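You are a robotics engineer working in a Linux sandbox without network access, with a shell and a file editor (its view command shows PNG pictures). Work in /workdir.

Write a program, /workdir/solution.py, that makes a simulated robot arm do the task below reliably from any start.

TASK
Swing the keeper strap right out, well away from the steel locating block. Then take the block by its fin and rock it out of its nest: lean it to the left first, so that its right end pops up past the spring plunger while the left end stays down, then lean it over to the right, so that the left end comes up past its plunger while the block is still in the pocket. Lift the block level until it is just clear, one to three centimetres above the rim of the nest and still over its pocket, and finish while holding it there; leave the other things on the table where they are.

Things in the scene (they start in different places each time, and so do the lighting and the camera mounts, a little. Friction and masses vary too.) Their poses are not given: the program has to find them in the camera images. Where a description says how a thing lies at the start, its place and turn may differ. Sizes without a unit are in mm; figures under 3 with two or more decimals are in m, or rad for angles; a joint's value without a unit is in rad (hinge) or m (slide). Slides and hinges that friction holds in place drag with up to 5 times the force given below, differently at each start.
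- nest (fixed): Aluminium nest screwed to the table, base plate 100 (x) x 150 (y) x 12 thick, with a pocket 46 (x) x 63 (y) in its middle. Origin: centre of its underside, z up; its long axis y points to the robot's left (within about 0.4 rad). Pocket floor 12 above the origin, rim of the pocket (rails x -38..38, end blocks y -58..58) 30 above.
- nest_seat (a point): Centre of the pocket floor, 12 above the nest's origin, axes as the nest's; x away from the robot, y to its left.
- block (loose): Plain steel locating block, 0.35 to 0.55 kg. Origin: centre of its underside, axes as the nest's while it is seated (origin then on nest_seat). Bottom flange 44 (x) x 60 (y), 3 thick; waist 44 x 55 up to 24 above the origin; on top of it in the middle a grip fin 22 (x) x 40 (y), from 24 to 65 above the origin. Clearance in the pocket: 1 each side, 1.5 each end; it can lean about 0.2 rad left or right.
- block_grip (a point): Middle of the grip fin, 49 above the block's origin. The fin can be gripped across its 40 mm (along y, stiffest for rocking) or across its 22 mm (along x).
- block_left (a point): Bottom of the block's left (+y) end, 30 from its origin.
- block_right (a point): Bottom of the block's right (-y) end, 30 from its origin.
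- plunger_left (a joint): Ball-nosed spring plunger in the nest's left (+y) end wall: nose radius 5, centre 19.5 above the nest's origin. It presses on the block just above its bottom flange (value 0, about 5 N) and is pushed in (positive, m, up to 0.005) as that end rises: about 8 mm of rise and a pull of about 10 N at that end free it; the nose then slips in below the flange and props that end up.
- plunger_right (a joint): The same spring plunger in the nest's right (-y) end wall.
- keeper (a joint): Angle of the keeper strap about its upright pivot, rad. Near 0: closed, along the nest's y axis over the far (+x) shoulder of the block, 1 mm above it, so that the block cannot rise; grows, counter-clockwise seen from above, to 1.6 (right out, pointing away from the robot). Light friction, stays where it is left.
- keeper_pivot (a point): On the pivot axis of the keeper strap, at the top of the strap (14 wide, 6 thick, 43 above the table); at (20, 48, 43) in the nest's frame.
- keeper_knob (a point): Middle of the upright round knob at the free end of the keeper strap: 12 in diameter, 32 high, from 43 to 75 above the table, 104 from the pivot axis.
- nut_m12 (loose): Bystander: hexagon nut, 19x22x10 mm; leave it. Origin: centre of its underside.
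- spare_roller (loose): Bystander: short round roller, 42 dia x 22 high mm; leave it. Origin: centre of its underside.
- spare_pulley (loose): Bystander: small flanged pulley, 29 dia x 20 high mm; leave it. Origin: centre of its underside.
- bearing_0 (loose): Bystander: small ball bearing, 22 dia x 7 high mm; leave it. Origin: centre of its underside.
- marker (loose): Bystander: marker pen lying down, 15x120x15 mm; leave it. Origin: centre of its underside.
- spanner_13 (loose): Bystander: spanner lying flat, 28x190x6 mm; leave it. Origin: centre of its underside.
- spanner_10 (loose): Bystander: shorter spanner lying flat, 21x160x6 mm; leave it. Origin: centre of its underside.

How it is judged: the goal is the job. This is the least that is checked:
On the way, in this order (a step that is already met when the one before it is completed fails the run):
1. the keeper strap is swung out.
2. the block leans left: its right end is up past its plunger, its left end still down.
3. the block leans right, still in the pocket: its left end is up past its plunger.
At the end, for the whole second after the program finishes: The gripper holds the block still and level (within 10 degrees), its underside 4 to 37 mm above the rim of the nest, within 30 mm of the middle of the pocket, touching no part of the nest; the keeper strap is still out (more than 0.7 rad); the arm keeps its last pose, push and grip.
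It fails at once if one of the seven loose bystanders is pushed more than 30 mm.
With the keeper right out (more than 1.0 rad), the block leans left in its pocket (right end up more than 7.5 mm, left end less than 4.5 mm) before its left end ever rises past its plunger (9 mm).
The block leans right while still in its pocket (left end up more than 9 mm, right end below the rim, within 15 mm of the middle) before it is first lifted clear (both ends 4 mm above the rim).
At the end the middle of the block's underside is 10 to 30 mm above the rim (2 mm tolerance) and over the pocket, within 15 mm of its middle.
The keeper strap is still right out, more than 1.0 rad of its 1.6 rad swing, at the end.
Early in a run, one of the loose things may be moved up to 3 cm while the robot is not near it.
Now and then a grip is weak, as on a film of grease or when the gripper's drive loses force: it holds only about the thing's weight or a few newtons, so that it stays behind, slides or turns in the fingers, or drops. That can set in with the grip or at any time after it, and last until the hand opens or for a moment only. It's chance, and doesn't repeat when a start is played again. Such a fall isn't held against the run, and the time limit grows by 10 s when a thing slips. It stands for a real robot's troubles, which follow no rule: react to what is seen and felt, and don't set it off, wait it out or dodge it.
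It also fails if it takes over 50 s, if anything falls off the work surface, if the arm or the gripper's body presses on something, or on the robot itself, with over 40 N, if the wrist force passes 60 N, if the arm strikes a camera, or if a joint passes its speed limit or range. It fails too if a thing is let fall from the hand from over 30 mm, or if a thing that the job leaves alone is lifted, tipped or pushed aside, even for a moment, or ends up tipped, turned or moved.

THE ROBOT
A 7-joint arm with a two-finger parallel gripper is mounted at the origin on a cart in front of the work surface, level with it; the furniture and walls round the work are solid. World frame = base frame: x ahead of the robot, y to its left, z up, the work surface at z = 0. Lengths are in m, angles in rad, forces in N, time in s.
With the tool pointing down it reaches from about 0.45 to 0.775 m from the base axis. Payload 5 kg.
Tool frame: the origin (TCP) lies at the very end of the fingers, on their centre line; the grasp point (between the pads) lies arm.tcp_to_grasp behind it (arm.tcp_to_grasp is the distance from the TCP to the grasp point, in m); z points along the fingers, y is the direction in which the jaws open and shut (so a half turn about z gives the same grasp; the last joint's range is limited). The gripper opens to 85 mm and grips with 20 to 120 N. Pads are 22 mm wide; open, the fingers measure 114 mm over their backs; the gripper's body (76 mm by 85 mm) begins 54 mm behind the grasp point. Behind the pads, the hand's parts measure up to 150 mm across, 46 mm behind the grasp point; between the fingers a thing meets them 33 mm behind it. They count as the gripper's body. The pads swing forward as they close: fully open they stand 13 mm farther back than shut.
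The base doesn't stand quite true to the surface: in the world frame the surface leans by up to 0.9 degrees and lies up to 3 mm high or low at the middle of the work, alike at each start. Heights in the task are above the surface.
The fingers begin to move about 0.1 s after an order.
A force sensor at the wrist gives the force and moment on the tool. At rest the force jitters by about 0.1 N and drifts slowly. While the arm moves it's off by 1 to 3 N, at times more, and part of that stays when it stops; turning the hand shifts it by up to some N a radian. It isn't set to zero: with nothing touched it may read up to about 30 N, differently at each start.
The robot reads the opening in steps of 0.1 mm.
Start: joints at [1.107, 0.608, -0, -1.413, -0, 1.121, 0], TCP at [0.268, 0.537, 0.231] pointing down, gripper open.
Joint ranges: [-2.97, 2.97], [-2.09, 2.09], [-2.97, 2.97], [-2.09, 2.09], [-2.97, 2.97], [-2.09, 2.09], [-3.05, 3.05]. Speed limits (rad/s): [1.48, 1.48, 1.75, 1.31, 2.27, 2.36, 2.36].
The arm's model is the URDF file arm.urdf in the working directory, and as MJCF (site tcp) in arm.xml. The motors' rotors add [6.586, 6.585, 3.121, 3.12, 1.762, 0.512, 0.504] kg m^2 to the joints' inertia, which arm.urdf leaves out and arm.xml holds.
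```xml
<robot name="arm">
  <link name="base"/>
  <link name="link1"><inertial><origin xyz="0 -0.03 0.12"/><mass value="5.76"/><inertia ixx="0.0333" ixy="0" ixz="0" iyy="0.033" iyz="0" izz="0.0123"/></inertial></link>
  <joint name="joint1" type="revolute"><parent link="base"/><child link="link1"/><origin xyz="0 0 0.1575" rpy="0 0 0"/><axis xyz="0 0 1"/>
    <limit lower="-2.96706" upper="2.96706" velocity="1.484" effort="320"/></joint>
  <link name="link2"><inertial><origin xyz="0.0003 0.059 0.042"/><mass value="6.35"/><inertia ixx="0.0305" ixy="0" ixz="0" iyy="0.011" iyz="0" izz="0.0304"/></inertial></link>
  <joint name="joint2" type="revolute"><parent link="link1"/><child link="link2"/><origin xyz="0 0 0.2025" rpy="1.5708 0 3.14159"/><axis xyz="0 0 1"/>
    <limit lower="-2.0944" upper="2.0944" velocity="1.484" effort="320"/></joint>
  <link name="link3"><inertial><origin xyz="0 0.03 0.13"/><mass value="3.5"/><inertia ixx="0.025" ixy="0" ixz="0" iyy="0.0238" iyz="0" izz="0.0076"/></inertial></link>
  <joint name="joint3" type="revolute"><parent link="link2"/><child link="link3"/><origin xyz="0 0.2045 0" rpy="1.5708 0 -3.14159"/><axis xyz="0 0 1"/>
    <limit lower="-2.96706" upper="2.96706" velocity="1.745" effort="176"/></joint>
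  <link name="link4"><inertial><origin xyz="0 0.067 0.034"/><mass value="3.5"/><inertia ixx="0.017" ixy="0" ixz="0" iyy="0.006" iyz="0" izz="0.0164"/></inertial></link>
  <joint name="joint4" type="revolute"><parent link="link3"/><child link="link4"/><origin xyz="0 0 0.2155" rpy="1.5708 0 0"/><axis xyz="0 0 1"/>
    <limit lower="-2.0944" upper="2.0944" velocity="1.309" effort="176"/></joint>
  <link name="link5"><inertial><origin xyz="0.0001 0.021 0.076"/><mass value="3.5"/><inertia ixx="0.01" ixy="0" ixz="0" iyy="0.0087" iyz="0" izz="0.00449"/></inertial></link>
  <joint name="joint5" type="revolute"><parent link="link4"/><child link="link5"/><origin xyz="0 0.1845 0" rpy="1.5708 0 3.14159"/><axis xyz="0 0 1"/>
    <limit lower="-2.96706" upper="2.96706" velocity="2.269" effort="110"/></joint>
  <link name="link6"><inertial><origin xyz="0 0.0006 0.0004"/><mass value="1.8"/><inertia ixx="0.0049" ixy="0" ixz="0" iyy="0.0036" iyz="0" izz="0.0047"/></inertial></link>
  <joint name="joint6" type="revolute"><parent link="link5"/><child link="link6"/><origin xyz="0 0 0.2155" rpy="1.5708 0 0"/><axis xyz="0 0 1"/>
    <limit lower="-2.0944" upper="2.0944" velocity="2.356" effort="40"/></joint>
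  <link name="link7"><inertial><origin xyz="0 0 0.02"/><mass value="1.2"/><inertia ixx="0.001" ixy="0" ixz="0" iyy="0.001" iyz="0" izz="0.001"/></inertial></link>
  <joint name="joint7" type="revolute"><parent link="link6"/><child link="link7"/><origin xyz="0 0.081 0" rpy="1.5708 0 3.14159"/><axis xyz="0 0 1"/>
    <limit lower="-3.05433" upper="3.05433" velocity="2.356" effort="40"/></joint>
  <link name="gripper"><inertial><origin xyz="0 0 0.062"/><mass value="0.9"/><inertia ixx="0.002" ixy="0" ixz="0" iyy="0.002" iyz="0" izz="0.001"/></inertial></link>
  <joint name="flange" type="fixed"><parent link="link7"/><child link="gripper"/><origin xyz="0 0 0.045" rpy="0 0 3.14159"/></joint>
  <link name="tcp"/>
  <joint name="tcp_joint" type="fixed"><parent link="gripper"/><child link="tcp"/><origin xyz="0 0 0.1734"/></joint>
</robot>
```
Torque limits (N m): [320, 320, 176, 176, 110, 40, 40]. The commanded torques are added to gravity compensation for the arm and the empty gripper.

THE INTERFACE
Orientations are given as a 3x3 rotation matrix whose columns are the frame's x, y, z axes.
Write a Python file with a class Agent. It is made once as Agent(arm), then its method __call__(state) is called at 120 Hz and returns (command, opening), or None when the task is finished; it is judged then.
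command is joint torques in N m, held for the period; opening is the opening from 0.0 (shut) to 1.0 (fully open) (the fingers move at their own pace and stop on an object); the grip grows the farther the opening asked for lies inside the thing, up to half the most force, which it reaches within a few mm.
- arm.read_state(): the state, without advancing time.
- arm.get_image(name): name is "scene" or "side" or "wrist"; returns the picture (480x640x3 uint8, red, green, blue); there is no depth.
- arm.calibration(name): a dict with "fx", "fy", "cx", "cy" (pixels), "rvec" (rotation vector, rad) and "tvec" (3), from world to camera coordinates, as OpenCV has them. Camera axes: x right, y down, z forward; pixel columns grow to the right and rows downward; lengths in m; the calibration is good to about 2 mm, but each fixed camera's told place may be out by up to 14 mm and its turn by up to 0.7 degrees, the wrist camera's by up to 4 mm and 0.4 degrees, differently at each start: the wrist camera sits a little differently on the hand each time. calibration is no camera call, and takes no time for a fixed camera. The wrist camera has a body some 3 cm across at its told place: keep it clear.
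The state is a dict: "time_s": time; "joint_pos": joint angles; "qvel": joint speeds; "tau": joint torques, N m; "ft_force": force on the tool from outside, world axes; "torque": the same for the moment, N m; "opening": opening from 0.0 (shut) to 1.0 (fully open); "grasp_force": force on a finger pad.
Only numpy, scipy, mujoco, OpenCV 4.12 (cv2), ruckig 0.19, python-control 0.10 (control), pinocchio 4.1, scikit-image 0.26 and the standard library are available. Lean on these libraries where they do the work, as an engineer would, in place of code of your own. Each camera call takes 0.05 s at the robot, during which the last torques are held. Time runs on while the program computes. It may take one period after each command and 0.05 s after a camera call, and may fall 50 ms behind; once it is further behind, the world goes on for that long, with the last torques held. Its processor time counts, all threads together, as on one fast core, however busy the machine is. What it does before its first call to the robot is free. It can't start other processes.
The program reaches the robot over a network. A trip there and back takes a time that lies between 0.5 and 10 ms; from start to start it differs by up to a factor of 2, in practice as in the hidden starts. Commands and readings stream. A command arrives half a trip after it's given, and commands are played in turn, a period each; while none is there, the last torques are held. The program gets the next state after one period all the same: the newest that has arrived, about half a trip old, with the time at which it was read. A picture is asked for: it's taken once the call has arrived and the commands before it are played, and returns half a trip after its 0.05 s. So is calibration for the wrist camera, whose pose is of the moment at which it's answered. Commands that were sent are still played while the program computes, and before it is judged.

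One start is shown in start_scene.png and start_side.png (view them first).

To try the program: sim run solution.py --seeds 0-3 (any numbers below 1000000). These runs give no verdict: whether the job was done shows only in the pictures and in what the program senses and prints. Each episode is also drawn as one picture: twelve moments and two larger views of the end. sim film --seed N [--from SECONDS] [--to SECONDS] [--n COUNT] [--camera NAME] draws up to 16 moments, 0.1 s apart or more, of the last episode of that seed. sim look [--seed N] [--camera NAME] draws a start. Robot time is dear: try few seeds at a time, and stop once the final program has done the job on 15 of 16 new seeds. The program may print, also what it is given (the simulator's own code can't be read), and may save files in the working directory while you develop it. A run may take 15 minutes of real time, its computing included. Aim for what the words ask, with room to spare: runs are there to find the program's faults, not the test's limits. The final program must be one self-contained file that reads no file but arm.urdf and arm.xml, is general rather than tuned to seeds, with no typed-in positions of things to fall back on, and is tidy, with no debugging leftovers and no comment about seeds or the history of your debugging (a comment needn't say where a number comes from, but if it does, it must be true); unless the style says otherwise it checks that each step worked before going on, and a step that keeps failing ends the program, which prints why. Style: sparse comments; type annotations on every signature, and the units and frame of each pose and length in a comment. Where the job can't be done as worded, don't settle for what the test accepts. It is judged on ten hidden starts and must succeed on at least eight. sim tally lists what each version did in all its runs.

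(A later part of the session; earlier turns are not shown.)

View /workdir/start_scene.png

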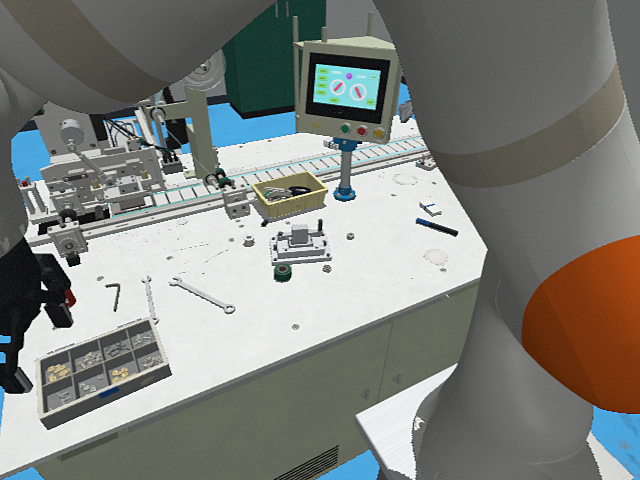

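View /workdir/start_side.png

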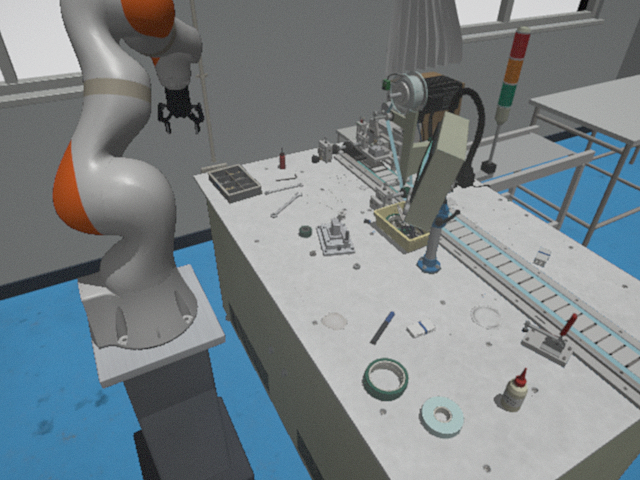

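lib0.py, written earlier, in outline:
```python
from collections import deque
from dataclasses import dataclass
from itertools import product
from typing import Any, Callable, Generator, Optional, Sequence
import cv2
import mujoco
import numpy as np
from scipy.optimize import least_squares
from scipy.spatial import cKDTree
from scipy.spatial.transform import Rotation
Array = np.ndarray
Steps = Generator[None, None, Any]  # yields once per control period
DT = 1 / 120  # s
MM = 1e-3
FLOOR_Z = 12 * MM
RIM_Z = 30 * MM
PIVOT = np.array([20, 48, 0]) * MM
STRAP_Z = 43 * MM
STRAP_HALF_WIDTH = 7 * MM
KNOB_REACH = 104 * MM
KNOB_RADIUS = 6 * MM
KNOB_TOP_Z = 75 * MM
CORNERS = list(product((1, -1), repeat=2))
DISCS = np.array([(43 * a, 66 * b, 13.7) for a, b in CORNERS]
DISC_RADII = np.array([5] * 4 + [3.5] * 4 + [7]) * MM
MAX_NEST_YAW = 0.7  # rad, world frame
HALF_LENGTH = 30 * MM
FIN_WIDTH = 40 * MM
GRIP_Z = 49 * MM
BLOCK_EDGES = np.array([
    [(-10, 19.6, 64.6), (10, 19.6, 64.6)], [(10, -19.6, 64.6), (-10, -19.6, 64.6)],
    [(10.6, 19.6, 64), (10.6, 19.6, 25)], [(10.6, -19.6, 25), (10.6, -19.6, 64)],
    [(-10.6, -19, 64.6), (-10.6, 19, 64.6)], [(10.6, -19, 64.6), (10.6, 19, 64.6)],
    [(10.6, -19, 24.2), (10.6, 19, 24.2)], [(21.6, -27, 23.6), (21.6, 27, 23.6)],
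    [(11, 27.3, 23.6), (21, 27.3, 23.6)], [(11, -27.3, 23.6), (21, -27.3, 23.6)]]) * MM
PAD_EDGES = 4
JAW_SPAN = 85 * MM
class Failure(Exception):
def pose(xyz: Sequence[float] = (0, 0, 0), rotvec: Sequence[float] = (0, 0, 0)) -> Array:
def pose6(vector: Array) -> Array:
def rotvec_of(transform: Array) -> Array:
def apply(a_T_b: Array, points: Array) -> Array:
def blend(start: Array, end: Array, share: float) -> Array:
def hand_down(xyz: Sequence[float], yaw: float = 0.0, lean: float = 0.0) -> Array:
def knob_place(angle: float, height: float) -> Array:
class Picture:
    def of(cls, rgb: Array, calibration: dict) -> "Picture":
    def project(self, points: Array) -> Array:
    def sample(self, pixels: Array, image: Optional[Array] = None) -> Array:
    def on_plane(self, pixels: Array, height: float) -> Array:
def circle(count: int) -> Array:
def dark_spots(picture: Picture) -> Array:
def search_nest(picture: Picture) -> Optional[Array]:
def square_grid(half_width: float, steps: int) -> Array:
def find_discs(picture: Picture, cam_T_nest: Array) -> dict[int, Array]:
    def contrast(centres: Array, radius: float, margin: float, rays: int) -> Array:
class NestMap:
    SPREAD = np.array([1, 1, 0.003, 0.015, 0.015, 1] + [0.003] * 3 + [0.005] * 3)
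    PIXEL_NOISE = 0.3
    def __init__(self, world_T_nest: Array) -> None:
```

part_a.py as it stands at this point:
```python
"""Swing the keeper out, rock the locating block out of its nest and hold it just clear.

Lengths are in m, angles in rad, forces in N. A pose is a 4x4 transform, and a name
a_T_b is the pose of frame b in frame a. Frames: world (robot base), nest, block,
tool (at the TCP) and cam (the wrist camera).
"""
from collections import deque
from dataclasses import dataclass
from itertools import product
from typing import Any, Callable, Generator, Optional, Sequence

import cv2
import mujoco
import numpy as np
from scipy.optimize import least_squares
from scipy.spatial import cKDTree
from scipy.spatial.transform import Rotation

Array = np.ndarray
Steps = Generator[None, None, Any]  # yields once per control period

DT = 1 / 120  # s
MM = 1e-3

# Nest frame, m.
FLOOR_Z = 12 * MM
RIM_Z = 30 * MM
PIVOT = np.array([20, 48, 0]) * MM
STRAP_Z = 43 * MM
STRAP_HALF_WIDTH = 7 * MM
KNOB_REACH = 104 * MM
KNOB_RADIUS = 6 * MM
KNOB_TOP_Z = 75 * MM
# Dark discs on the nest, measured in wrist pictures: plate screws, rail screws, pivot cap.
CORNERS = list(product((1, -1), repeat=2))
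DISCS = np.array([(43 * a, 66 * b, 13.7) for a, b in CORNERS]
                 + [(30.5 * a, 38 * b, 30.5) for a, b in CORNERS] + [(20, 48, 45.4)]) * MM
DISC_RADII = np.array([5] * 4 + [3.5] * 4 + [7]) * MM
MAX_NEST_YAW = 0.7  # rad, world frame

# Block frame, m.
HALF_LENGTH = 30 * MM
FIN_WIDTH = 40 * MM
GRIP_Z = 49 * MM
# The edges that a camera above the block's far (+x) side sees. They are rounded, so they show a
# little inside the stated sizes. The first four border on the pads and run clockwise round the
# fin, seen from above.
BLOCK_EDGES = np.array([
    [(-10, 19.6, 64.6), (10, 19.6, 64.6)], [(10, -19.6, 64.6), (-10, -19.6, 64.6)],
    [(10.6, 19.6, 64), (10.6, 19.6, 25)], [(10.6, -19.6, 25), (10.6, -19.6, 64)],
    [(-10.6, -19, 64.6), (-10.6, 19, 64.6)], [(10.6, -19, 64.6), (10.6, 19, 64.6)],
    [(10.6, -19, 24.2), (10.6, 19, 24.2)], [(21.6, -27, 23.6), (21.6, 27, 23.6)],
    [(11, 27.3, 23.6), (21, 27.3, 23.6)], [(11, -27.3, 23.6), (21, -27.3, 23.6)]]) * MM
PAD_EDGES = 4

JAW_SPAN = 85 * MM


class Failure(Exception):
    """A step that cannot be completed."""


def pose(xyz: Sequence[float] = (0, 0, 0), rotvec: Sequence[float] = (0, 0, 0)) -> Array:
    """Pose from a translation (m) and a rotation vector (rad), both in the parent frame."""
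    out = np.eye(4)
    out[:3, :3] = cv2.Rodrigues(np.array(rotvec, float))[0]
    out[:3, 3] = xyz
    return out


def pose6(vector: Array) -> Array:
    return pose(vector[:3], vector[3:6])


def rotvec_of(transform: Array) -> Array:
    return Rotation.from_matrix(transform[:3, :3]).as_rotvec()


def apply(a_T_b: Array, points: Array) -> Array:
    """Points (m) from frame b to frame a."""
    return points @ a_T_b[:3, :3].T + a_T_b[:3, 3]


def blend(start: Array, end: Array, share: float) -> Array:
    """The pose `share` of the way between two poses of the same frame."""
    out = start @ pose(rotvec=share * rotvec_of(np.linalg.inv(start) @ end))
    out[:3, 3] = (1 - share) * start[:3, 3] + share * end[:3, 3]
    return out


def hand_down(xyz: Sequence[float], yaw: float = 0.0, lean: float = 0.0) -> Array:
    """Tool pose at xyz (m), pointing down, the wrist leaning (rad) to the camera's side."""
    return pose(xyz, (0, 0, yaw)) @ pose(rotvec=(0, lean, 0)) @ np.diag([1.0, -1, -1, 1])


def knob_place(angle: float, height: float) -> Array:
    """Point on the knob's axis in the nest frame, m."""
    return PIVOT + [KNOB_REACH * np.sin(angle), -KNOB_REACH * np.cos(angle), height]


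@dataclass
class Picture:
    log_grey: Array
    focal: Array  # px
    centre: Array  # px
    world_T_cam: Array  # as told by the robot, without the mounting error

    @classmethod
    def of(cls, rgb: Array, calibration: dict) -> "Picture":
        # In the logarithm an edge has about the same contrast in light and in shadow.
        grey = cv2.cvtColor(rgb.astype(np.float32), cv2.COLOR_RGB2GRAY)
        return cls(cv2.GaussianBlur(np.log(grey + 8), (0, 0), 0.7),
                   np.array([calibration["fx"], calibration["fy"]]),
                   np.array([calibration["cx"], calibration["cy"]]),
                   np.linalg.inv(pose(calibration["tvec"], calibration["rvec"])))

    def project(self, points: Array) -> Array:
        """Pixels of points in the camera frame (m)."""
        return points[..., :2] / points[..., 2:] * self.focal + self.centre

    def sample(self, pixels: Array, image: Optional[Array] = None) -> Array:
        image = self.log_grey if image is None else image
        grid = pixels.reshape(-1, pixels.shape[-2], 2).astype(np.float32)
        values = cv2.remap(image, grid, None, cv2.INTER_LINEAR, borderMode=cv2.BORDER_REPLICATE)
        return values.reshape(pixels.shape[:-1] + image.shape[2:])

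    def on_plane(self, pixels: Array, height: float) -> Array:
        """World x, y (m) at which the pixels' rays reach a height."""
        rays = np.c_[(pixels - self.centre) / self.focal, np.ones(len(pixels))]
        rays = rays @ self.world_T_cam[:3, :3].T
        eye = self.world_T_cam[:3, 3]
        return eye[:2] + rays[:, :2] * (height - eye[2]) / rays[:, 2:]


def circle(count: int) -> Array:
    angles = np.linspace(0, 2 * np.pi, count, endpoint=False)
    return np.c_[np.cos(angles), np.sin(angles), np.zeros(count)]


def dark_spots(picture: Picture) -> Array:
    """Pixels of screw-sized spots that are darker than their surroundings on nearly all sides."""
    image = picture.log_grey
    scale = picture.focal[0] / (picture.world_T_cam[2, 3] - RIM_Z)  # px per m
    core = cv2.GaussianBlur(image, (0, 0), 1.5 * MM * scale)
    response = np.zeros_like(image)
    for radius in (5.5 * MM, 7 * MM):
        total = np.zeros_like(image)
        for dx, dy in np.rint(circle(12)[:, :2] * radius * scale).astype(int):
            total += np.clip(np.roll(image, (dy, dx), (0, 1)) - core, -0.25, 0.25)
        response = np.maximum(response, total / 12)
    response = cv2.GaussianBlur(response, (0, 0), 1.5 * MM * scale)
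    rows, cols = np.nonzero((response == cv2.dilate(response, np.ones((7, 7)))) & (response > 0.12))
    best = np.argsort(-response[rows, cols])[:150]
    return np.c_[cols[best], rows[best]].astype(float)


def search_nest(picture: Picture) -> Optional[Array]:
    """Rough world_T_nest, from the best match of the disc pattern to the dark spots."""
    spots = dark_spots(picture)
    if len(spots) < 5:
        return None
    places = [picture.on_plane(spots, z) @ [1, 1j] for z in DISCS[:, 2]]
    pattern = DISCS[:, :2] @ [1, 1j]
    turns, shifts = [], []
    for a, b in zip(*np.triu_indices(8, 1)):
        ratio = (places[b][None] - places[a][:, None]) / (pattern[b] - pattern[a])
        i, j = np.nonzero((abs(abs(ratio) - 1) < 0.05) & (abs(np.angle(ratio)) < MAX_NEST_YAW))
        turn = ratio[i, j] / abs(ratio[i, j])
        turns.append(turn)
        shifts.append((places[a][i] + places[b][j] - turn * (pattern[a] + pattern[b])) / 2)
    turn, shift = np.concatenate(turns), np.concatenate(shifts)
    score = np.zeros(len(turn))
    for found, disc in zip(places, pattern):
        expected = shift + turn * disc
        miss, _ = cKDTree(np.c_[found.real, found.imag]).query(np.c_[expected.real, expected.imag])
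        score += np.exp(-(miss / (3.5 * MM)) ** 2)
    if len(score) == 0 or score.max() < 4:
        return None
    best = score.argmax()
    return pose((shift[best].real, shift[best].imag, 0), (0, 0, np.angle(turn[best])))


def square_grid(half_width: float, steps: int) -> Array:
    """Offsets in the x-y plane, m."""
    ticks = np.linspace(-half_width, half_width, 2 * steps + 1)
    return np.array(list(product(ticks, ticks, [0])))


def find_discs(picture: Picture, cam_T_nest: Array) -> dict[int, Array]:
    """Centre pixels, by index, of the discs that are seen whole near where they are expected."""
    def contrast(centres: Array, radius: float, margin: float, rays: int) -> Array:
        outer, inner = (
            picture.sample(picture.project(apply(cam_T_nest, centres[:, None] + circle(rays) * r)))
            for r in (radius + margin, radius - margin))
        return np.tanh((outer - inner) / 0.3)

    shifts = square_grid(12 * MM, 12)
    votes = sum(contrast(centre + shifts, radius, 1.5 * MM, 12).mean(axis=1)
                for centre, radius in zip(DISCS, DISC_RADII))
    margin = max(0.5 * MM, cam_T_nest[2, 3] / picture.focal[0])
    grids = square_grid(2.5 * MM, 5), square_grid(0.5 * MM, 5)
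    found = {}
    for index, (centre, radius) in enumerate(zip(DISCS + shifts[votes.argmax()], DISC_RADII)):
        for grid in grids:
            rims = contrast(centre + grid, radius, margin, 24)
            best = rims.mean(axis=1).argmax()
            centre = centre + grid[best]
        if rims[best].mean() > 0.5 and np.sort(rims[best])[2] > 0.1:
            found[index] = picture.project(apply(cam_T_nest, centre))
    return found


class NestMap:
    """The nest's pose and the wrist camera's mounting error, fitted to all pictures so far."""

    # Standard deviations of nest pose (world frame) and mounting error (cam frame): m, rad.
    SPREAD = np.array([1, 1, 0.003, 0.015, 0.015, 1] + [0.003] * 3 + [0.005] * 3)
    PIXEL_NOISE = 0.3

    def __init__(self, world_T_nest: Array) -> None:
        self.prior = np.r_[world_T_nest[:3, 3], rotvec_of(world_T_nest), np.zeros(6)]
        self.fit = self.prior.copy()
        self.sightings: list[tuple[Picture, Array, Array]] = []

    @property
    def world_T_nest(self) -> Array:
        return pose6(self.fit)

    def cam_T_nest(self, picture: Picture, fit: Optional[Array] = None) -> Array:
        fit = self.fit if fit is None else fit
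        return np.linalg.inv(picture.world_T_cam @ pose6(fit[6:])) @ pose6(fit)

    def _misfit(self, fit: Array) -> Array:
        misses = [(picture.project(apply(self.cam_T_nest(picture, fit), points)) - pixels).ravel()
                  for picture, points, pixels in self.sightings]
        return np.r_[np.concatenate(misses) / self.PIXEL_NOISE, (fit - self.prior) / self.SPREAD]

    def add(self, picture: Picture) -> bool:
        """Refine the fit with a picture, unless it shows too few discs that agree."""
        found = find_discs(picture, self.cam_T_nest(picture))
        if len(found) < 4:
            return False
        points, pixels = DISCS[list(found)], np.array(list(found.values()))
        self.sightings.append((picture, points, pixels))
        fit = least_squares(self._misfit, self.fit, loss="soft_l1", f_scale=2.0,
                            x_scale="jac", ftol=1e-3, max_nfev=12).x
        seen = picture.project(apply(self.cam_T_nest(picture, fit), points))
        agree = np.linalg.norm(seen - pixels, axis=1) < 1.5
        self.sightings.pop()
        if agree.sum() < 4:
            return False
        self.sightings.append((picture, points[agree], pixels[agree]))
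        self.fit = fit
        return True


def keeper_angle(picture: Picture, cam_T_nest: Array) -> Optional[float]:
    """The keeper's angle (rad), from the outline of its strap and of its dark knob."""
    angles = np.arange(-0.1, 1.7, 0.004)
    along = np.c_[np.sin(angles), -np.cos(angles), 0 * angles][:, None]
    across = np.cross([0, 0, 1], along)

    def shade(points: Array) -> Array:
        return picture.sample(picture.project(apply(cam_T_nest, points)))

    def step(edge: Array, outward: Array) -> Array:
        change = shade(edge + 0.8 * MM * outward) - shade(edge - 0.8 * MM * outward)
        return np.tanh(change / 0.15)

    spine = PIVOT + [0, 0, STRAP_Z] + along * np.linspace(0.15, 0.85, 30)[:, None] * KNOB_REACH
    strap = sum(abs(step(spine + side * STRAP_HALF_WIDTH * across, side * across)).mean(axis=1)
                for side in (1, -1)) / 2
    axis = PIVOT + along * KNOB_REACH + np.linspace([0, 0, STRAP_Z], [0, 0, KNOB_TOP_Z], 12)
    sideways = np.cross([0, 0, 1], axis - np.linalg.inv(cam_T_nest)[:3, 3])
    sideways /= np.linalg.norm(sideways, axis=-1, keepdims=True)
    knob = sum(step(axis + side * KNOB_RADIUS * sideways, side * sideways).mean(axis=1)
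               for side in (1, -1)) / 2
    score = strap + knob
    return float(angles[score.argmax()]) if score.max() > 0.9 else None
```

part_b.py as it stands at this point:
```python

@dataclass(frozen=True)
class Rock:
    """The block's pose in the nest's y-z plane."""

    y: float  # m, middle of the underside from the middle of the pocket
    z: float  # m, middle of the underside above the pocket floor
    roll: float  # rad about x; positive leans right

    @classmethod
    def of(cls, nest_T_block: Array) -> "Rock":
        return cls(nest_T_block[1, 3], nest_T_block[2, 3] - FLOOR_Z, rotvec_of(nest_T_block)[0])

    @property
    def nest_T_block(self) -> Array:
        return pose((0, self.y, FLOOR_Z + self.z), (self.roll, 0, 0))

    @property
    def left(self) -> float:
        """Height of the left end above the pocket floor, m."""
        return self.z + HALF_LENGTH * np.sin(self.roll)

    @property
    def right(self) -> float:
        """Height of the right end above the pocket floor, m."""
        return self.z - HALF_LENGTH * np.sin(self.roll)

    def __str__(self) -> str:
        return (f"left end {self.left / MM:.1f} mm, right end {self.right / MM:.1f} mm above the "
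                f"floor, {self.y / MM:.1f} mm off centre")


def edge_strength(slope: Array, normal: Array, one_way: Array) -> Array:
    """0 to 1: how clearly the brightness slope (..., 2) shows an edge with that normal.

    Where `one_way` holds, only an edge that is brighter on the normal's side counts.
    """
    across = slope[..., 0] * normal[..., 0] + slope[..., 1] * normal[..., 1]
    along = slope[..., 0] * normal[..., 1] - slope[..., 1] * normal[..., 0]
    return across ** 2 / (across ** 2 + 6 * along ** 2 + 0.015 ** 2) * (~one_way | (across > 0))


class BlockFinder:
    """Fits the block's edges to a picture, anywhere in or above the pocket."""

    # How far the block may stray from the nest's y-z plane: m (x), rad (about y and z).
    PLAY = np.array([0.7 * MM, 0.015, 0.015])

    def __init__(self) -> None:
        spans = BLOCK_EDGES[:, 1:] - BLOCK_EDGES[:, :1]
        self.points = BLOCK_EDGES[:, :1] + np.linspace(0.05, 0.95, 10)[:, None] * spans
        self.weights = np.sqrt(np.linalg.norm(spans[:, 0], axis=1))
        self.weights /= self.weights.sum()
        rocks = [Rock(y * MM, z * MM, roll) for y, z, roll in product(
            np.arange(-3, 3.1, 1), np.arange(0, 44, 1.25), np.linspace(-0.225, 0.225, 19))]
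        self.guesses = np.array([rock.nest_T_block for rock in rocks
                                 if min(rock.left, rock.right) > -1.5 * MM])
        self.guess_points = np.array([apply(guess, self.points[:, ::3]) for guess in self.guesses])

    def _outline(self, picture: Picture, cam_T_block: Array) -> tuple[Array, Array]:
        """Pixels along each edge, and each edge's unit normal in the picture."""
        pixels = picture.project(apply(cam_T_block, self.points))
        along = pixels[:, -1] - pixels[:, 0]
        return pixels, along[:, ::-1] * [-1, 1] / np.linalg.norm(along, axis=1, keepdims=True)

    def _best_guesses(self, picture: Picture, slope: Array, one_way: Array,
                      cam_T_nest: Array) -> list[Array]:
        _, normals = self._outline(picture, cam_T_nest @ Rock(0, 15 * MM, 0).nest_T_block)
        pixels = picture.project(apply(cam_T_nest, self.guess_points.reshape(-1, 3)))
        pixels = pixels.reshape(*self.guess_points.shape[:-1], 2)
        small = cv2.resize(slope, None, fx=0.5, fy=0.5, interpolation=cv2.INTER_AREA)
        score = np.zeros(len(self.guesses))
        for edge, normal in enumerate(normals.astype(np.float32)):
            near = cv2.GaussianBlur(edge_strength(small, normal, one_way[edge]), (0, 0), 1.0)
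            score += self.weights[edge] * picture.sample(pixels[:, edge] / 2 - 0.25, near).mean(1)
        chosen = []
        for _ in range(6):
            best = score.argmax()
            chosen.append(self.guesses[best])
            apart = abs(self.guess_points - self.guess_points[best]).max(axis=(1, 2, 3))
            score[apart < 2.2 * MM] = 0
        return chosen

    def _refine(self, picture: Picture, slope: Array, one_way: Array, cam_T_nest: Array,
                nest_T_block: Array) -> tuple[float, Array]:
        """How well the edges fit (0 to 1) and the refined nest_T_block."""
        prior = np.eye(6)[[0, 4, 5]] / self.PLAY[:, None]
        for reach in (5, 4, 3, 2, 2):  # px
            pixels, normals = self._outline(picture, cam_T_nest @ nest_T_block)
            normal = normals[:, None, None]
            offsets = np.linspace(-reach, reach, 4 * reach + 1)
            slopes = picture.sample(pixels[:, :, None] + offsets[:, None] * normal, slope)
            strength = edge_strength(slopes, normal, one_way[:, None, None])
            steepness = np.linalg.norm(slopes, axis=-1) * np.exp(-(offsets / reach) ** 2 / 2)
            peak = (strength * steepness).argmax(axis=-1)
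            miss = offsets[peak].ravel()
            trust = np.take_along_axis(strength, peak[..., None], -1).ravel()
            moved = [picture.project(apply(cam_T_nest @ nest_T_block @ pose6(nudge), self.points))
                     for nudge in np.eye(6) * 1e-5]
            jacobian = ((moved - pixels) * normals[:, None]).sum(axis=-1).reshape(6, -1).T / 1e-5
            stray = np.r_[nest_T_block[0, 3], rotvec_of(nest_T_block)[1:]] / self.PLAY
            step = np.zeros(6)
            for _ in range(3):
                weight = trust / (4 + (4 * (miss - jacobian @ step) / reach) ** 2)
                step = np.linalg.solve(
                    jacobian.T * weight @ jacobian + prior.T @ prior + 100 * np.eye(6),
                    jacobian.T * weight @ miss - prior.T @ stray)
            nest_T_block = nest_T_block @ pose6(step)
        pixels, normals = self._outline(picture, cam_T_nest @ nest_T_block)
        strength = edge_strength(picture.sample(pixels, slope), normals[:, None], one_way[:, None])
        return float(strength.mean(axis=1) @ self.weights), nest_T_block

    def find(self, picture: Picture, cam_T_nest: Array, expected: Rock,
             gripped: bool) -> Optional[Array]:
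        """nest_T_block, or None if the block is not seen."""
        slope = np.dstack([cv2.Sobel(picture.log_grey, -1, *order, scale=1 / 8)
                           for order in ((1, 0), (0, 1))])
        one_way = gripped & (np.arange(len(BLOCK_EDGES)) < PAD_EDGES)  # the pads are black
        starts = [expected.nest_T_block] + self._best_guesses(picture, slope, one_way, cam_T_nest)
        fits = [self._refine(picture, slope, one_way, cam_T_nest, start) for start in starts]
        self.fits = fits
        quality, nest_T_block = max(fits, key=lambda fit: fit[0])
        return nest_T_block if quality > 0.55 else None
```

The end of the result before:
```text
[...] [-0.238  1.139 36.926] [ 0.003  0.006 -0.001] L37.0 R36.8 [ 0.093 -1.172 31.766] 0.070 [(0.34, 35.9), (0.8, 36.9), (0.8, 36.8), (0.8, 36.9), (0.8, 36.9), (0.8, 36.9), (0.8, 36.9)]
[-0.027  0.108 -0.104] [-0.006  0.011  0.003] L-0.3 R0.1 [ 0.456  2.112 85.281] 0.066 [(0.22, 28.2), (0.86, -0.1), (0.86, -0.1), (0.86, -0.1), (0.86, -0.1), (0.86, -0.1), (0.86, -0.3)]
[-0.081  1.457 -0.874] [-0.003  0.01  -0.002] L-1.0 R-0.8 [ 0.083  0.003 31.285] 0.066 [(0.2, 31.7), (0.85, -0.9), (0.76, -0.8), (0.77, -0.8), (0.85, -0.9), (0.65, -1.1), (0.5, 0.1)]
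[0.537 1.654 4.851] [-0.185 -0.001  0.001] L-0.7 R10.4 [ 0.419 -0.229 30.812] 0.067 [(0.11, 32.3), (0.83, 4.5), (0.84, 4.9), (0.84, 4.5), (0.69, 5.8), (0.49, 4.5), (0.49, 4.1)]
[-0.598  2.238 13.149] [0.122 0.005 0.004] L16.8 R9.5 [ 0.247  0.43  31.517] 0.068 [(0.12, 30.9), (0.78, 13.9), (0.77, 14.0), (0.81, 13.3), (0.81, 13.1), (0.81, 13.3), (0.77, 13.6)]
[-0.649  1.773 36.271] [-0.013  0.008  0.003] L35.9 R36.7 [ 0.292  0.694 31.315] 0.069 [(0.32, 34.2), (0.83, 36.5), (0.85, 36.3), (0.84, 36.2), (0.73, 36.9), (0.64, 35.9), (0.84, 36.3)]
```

```bash
cd /workdir; python3 - <<'E'
s=open('part_a.py').read()
s=s.replace('''# little inside the stated sizes. The first four border on the pads and run clockwise round the
# fin, seen from above.''','''# little inside the stated sizes. The first four border on the pads; they are directed so that
# their normals in the picture point into the fin.''')
s=s.replace('''JAW_SPAN = 85 * MM
''','''JAW_SPAN = 85 * MM
WRIST = np.array([0, 0, -0.2994])  # m, tool frame
SHOULDER = np.array([0, 0, 0.36])  # m, world frame
WRIST_RANGE = (0.44, 0.79)  # m from the shoulder, with the elbow clear of its limit and bent
''')
s=s.replace('''def knob_place(''','''def backed_off(tool: Array, distance: float) -> Array:
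    """A tool pose moved back along the fingers, m."""
    return tool @ pose((0, 0, -distance))


def lean_within_reach(plan: Callable[[float], list[Array]], wish: float) -> float:
    """The hand's lean (rad) nearest to `wish` at which the arm reaches each world_T_tool planned."""
    for lean in sorted(np.linspace(-0.3, 0.5, 33), key=lambda value: abs(value - wish)):
        spans = [np.linalg.norm(apply(tool, WRIST) - SHOULDER) for tool in plan(lean)]
        if WRIST_RANGE[0] < min(spans) and max(spans) < WRIST_RANGE[1]:
            return lean
    raise Failure("the nest is out of reach")


def knob_place(''')
open('part_a.py','w').write(s)
E
cat > part_d.py <<'E'

# Arm poses (world_T_tool) from which the wrist camera looks straight down on the reachable table.
LOOKOUTS = [hand_down((0.465, y, 0.39), lean=-0.33) for y in (-0.03, -0.15, 0.15)]
KEEPER_OUT = 1.57  # rad
KNOB_GRIP_Z = 57 * MM  # of the TCP, nest frame
HOVER = 55 * MM  # back from a grip, along the fingers
LEANING_LEFT = Rock(0.2 * MM, 5.5 * MM, -0.185)
LEANING_RIGHT = Rock(0, 14.3 * MM, 0.125)
AT_RIM = Rock(0, RIM_Z - FLOOR_Z, 0)
CLEAR = Rock(0, RIM_Z - FLOOR_Z + 20 * MM, 0)
PAST_PLUNGER = 8.5 * MM  # an end's height above the pocket floor
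ON_PLUNGER = 11.5 * MM
ON_FLOOR = 2.5 * MM  # an end seen lower than this rests on the floor
PRESS = 0.8 * MM  # aiming this far below the floor keeps the left end down with some 10 N
TRIES = 5


class Agent:
    def __init__(self, arm: Any) -> None:
        self.finder = BlockFinder()
        self.arm = arm
        self.state = arm.read_state()
        self.servo = Servo(self.state["joint_pos"])
        self.gap = JAW_SPAN  # m, asked of the jaws
        self.steady = False
        self.holding = False
        self.tare = self.state["ft_force"]
        self.nest: NestMap
        self.block = Rock(0, 0, 0)  # as last seen
        self.block_seen_from = np.eye(4)  # nest_T_tool at that moment
        self.has_leaned_right = False
        self.job = self.run()

    def __call__(self, state: dict) -> Optional[tuple[Array, float]]:
        self.state = state
        try:
            next(self.job)
        except StopIteration:
            return None
        except Failure as reason:
            print(f"Giving up: {reason}.")
            return None
        return self.servo.torque(state, self.steady), self.gap / JAW_SPAN

    def run(self) -> Steps:
        yield from self.find_nest()
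        yield from self.swing_keeper()
        for _ in range(TRIES):
            if (yield from self.grip_block()) and (yield from self.rock_out()):
                print(f"Holding the block clear: {self.block}.")
                return
            yield from self.let_go()
        raise Failure(f"the block did not come out in {TRIES} tries")

    # Moving and sensing

    def wait(self, seconds: float) -> Steps:
        for _ in range(round(seconds / DT)):
            yield

    def follow(self, path: Callable[[float], Array], seconds: float, most_force: float) -> Steps:
        """Run along path(0..1) -> world_T_tool; False if stopped by more than `most_force`, N."""
        count = round(seconds / DT)
        strained = 0
        for time in np.arange(1, count + 1) / count:
            force = np.linalg.norm(self.state["ft_force"] - self.tare)
            strained = strained + 1 if force > most_force else 0
            if strained > 2:
                print(f"Stopped by a force of {force:.0f} N.")
                return False
            self.servo.goal = path(time ** 3 * (10 - 15 * time + 6 * time ** 2))
            yield
        return True

    def move(self, goal: Array, seconds: float, most_force: float = 20.0) -> Steps:
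        """Go straight to a world_T_tool, in `seconds` or longer if it is far."""
        start = self.servo.goal
        distance = np.linalg.norm(goal[:3, 3] - start[:3, 3])
        angle = np.linalg.norm(rotvec_of(np.linalg.inv(start) @ goal))
        seconds = max(seconds, distance / 0.25, angle / 0.9)
        return (yield from self.follow(lambda u: blend(start, goal, u), seconds, most_force))

    def travel(self, goal: Array, seconds: float, most_force: float = 25.0) -> Steps:
        if not (yield from self.move(goal, seconds, most_force)):
            raise Failure("the hand ran into something")

    def withdraw(self, gap: float) -> Steps:
        """Open the jaws to `gap` (m) and back away along the fingers."""
        self.gap = gap
        self.holding = False
        yield from self.wait(0.35)
        yield from self.travel(backed_off(self.servo.goal, HOVER), 0.8, most_force=45.0)

    def close_on(self, width: float, squeeze: float) -> Steps:
        """Close gently to `squeeze` (m) inside a thing's width (m); True if it is in the jaws."""
        self.gap = width + 4 * MM
        yield from self.wait(0.15)
        while self.gap > width - squeeze:
            self.gap -= 30 * MM * DT
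            yield
        yield from self.wait(0.2)
        self.holding = True
        return abs(self.state["opening"] * JAW_SPAN - width) < 4 * MM and self.grip_is_firm(8.0)

    def grip_is_firm(self, least_force: float = 25.0) -> bool:
        return self.state["grasp_force"] > least_force

    def look(self) -> Steps:
        """Come to rest and return a wrist picture."""
        yield from self.wait(0.2)
        if not self.holding:
            self.tare = self.state["ft_force"]
        self.steady = True
        yield
        self.steady = False
        return Picture.of(self.arm.get_image("wrist"), self.arm.calibration("wrist"))

    # Nest and keeper

    def find_nest(self) -> Steps:
        for lookout in LOOKOUTS:
            yield from self.travel(lookout, 1.3)
            picture = yield from self.look()
            rough = search_nest(picture)
            if rough is not None:
                self.nest = NestMap(rough)
                if self.nest.add(picture):
                    return
        raise Failure("the nest is nowhere to be seen")

    def inspect_nest(self) -> Steps:
        """Look closely with the hand turned, which shows up the camera's mounting error.

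        Returns the keeper's angle, rad.
        """
        for turn in (0, -0.4, 0.3):
            def view(lean: float) -> Array:
                aim = hand_down((0, -10 * MM, RIM_Z), np.pi / 2 + turn, lean)
                return self.nest.world_T_nest @ backed_off(aim, 0.115)

            yield from self.travel(view(lean_within_reach(lambda lean: [view(lean)], 0.15)), 1.0)
            picture = yield from self.look()
            if self.nest.add(picture):
                angle = keeper_angle(picture, self.nest.cam_T_nest(picture))
                if angle is not None:
                    return angle
        raise Failure("the nest and its keeper cannot be made out from close by")

    def at_knob(self, angle: float, lean: float) -> Array:
        """world_T_tool that grips the knob at a keeper angle (rad).

        The hand turns half as far as the strap, to stay within the last joint's range. It leans
        towards the pivot, clear of the furniture behind the nest, but less while beside the fin.
        """
        lean *= np.interp(angle, (0, 0.8), (0.6, 1))
        place = knob_place(angle, KNOB_GRIP_Z)
        return self.nest.world_T_nest @ hand_down(place, (np.pi + angle) / 2, lean)

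    def swing_keeper(self) -> Steps:
        angle = yield from self.inspect_nest()
        lean = lean_within_reach(lambda lean: [
            backed_off(self.at_knob(at, lean), distance)
            for at in np.linspace(0, KEEPER_OUT, 7) for distance in (0, HOVER)], 0.5)
        for _ in range(TRIES):
            self.gap = 34 * MM
            yield from self.travel(backed_off(self.at_knob(angle, lean), HOVER), 0.9)
            if ((yield from self.move(self.at_knob(angle, lean), 0.9, most_force=15.0))
                    and (yield from self.close_on(2 * KNOB_RADIUS, 1.5 * MM))):
                rest = KEEPER_OUT - angle
                yield from self.follow(lambda u: self.at_knob(angle + u * rest, lean),
                                       1.0 + rest, most_force=30.0)
                yield from self.wait(0.1)
            yield from self.withdraw(30 * MM)
            picture = yield from self.look()
            angle = keeper_angle(picture, self.nest.cam_T_nest(picture))
            if angle is None:
                self.gap = JAW_SPAN
                angle = yield from self.inspect_nest()
            if angle > KEEPER_OUT - 0.12:
                print(f"The keeper is out at {angle:.2f} rad.")
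                return
            print(f"The keeper is only at {angle:.2f} rad.")
        raise Failure(f"the keeper did not swing out in {TRIES} tries")

    # Block

    def at_fin(self, nest_T_block: Array, lean: float) -> Array:
        """world_T_tool that grips the fin across its 40 mm, the camera on the far side."""
        grasp = hand_down((-1 * MM, 0, GRIP_Z + 1 * MM), lean=lean)
        tip = pose((0, 0, self.arm.tcp_to_grasp))
        return self.nest.world_T_nest @ nest_T_block @ grasp @ tip

    def see_block(self, expected: Rock) -> Steps:
        """Update self.block from a picture; returns nest_T_block, or None if it is not seen."""
        picture = yield from self.look()
        if not self.holding:
            self.nest.add(picture)
        self.block_seen_from = (np.linalg.inv(self.nest.world_T_nest)
                                @ self.servo.tool_pose(self.state["joint_pos"]))
        found = self.finder.find(picture, self.nest.cam_T_nest(picture), expected, self.holding)
        self.block = expected if found is None else Rock.of(found)
        if found is None:
            print("The block is not in sight.")
        elif max(self.block.left, self.block.right) < ON_FLOOR:
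            self.block = Rock(self.block.y, 0, 0)
            return self.block.nest_T_block
        return found

    def grip_block(self) -> Steps:
        lean = lean_within_reach(lambda lean: [
            backed_off(self.at_fin(rock.nest_T_block, lean), distance)
            for rock in (LEANING_LEFT, LEANING_RIGHT, CLEAR) for distance in (0, HOVER)], -0.15)
        self.gap = FIN_WIDTH + 14 * MM
        above = Rock(0, min(self.block.z, AT_RIM.z), 0)
        yield from self.travel(backed_off(self.at_fin(above.nest_T_block, lean), HOVER), 0.6)
        found = yield from self.see_block(self.block)
        if found is None:
            return False
        grip = self.at_fin(found, lean)
        if abs(self.block.roll) > 0.05:
            yield from self.travel(backed_off(grip, HOVER), 0.6)
        if not ((yield from self.move(grip, 1.0, most_force=15.0))
                and (yield from self.close_on(FIN_WIDTH, 7 * MM))):
            print("The fin is not in the jaws.")
            return False
        return (yield from self.see_block(self.block)) is not None

    def block_T_tool(self) -> Array:
        return np.linalg.inv(self.block.nest_T_block) @ self.block_seen_from

    def carry(self, stations: list[tuple[Rock, float]], most_force: float = 35.0) -> Steps:
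        """Take the block through (pose, seconds) stations; False if stopped by force."""
        block_T_tool = self.block_T_tool()
        for rock, seconds in stations:
            start = self.servo.goal @ np.linalg.inv(block_T_tool)
            goal = self.nest.world_T_nest @ rock.nest_T_block
            if not (yield from self.follow(lambda u: blend(start, goal, u) @ block_T_tool,
                                           seconds, most_force)):
                return False
        return True

    def step(self, name: str, stations: list[tuple[Rock, float]],
             reached: Callable[[Rock], bool]) -> Steps:
        """Carry the block; True if it is then seen where it should be and has not slipped."""
        before = self.block_T_tool()
        yield from self.carry(stations)
        if (yield from self.see_block(stations[-1][0])) is None:
            return False
        shift = np.linalg.inv(before) @ self.block_T_tool()
        slipped = (np.linalg.norm(shift[:3, 3]) > 2.5 * MM or np.linalg.norm(rotvec_of(shift)) > 0.06
                   or not self.grip_is_firm())
        print(f"{name}: {self.block}{'; the grip has slipped' if slipped else ''}.")
        return reached(self.block) and not slipped

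    def rock_out(self) -> Steps:
        """Do what remains of the job with the fin in the jaws; False if a step goes wrong."""
        if self.block.right < PAST_PLUNGER:
            self.has_leaned_right = False
            pressed = [(Rock(rock.y, rock.z - PRESS, rock.roll), seconds)
                       for rock, seconds in ((Rock(0, 0, 0), 0.3 + 60 * self.block.left),
                                             (LEANING_LEFT, 1.6))]
            if not (yield from self.step("Lean left", pressed, lambda block: (
                    block.right > PAST_PLUNGER and block.left < ON_FLOOR))):
                return False
        if not self.has_leaned_right or self.block.left < PAST_PLUNGER:
            if not (yield from self.step("Lean right", [(LEANING_RIGHT, 2.0)], lambda block: (
                    block.left > ON_PLUNGER + 2 * MM and block.roll > 0.07
                    and block.right < AT_RIM.z - 3 * MM))):
                return False
            self.has_leaned_right = True

        def is_clear(block: Rock) -> bool:
            return abs(block.z - CLEAR.z) < 5 * MM and abs(block.y) < 5 * MM and abs(block.roll) < 0.08

        return ((yield from self.step("Lift", [(AT_RIM, 0.9), (CLEAR, 0.9)], is_clear))
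                and (yield from self.step("Hold", [(CLEAR, 0.3)], is_clear)))

    def let_go(self) -> Steps:
        """Lower the block onto its plungers if it is above them, release it and back away."""
        if not self.holding and np.allclose(self.servo.goal, self.servo.goal):
            pass
        drop = min(self.block.left, self.block.right) - ON_PLUNGER
        if self.holding and drop > 2 * MM:
            lowered = Rock(0, self.block.z - drop, self.block.roll)
            yield from self.carry([(lowered, 0.4 + 30 * drop)], most_force=8.0)
            self.block = lowered
        yield from self.withdraw(FIN_WIDTH + 16 * MM)
E
python3 - <<'E'
s=open('/workdir/part_d.py').read()
s=s.replace('''        if not self.holding and np.allclose(self.servo.goal, self.servo.goal):
            pass
''','')
open('/workdir/part_d.py','w').write(s)
E
cat > build.sh <<'E'
cat part_a.py part_b.py part_c.py part_d.py > lib0.py
grep -v 'self.fits = fits' lib0.py > solution.py
cat solution.py tail.py > dev.py
E
sh build.sh
cat > t2.py <<'E'
# offline kinematic walk through the agent with mocked perception
import lib0 as L
from lib0 import *
import io,contextlib
q0=np.array([1.107,0.608,0,-1.413,0,1.121,0]);lim=np.array([1.48,1.48,1.75,1.31,2.27,2.36,2.36])
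A=np.array([.625,-.224,.23]);e1=np.array([.173,.166,0]);e2=np.array([.029,-.032,.21]);e3=np.array([.05,-.052,-.012])
PP=np.array([A+a*e1+b*e2+c*e3 for a in np.linspace(0,1,25) for b in np.linspace(0,1,22) for c in (0,.5,1)]);tree=cKDTree(PP)
pts=[((0,0,-.1),.05),((0,0,-.17),.05),((0,0,-.23),.055),((0,0,-.3),.085),((.084,-.018,-.143),.02),((0,.05,-.065),.025),((0,-.05,-.065),.025)]
P=np.array([p for p,r in pts]);R=np.array([r for p,r in pts])
class Arm:
    tcp_to_grasp=.0187
    def read_state(s): return dict(joint_pos=q0,qvel=q0*0,ft_force=np.zeros(3),opening=1,grasp_force=60)
    def get_image(s,n):return 0
    def calibration(s,n):return 0
L.Picture.of=lambda a,b:0;L.NestMap.add=lambda s,p:True;L.NestMap.cam_T_nest=lambda s,p:0
bf=BlockFinder();bf.find=lambda p,c,e,g:e.nest_T_block;L.BlockFinder=lambda:bf
for x,y,w in [(.43,0,.4),(.43,0,-.4),(.44,.18,-.4),(.44,.18,.4),(.43,-.12,.4),(.45,-.21,.4),(.46,-.21,-.4),(.503,-.21,-.1),(.52,-.21,-.4),(.52,-.21,.4),(.58,-.08,.4),(.58,-.08,-.4),(.6,-.1,-.4),(.62,.18,.4),(.62,.1,-.4),(.62,-.03,.45)]:
    L.search_nest=lambda p:pose((x,y,0),(0,0,w));it=iter([0,1.57]);L.keeper_angle=lambda a,b:next(it)
    a=Agent(Arm());st=Arm().read_state();Q=[];C=[]
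    with contextlib.redirect_stdout(io.StringIO()) as o:
        while a(st) is not None:
            st=dict(st,joint_pos=a.servo.path[-1],opening=a.gap/.085+(.08 if .03<a.gap<.04 else 0));Q.append(st['joint_pos']);C.append(tree.query(apply(a.servo.goal,P))[0]-R)
    Q=np.array(Q);C=np.array(C);v=abs(np.diff(Q,axis=0))/DT/lim;m=a.servo.model.jnt_range[:,1]-abs(Q)
    print(x,y,w,f'T{len(Q)*DT:.1f} v{v.max():.2f} j{v.max(0).argmax()+1} t{v.max(1).argmax()*DT:.1f} | m{m.min():.2f} j{m.min(0).argmin()+1} t{m.min(1).argmin()*DT:.1f} | c{C.min()*1e3:.0f} p{C.min(0).argmin()} t{C.min(1).argmin()*DT:.1f}',o.getvalue().splitlines()[-1][:30])
E
python3 t2.py
```

```text
0.43 0 0.4 T23.1 v0.72 j7 t3.6 | m0.09 j4 t4.9 | c181 p3 t20.3 Holding the block clear: left 
0.43 0 -0.4 T22.2 v0.71 j1 t1.4 | m0.09 j4 t19.5 | c190 p3 t19.5 Holding the block clear: left 
0.44 0.18 -0.4 T22.3 v0.71 j1 t1.4 | m0.10 j4 t19.5 | c246 p5 t2.5 Holding the block clear: left 
0.44 0.18 0.4 T23.1 v0.71 j1 t1.4 | m0.09 j4 t14.3 | c246 p5 t2.5 Holding the block clear: left 
0.43 -0.12 0.4 T23.1 v0.76 j7 t3.6 | m0.09 j4 t18.1 | c103 p3 t20.3 Holding the block clear: left 
0.45 -0.21 0.4 T23.1 v0.77 j7 t3.6 | m0.11 j4 t18.1 | c78 p1 t8.5 Holding the block clear: left 
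0.46 -0.21 -0.4 T22.3 v0.76 j7 t3.2 | m0.12 j4 t1.5 | c42 p1 t8.2 Holding the block clear: left 
0.503 -0.21 -0.1 T22.6 v0.74 j7 t3.4 | m0.12 j4 t1.5 | c27 p1 t8.0 Holding the block clear: left 
0.52 -0.21 -0.4 T22.3 v0.74 j7 t3.2 | m0.12 j4 t1.5 | c-1 p1 t7.8 Holding the block clear: left 
0.52 -0.21 0.4 T23.1 v0.75 j7 t3.6 | m0.12 j4 t1.5 | c32 p1 t8.2 Holding the block clear: left 
0.58 -0.08 0.4 T23.1 v0.71 j1 t1.4 | m0.12 j4 t1.5 | c50 p3 t20.4 Holding the block clear: left 
0.58 -0.08 -0.4 T22.3 v0.71 j1 t1.4 | m0.12 j4 t1.5 | c48 p1 t7.7 Holding the block clear: left 
0.6 -0.1 -0.4 T22.3 v0.74 j2 t3.4 | m0.12 j4 t1.5 | c20 p1 t7.7 Holding the block clear: left 
0.62 0.18 0.4 T23.1 v0.71 j1 t1.4 | m0.12 j4 t1.5 | c206 p3 t20.4 Holding the block clear: left 
0.62 0.1 -0.4 T22.3 v0.80 j2 t3.4 | m0.12 j4 t1.5 | c146 p0 t7.8 Holding the block clear: left 
0.62 -0.03 0.45 T23.2 v0.71 j1 t1.4 | m0.12 j4 t1.5 | c55 p3 t20.4 Holding the block clear: left
```

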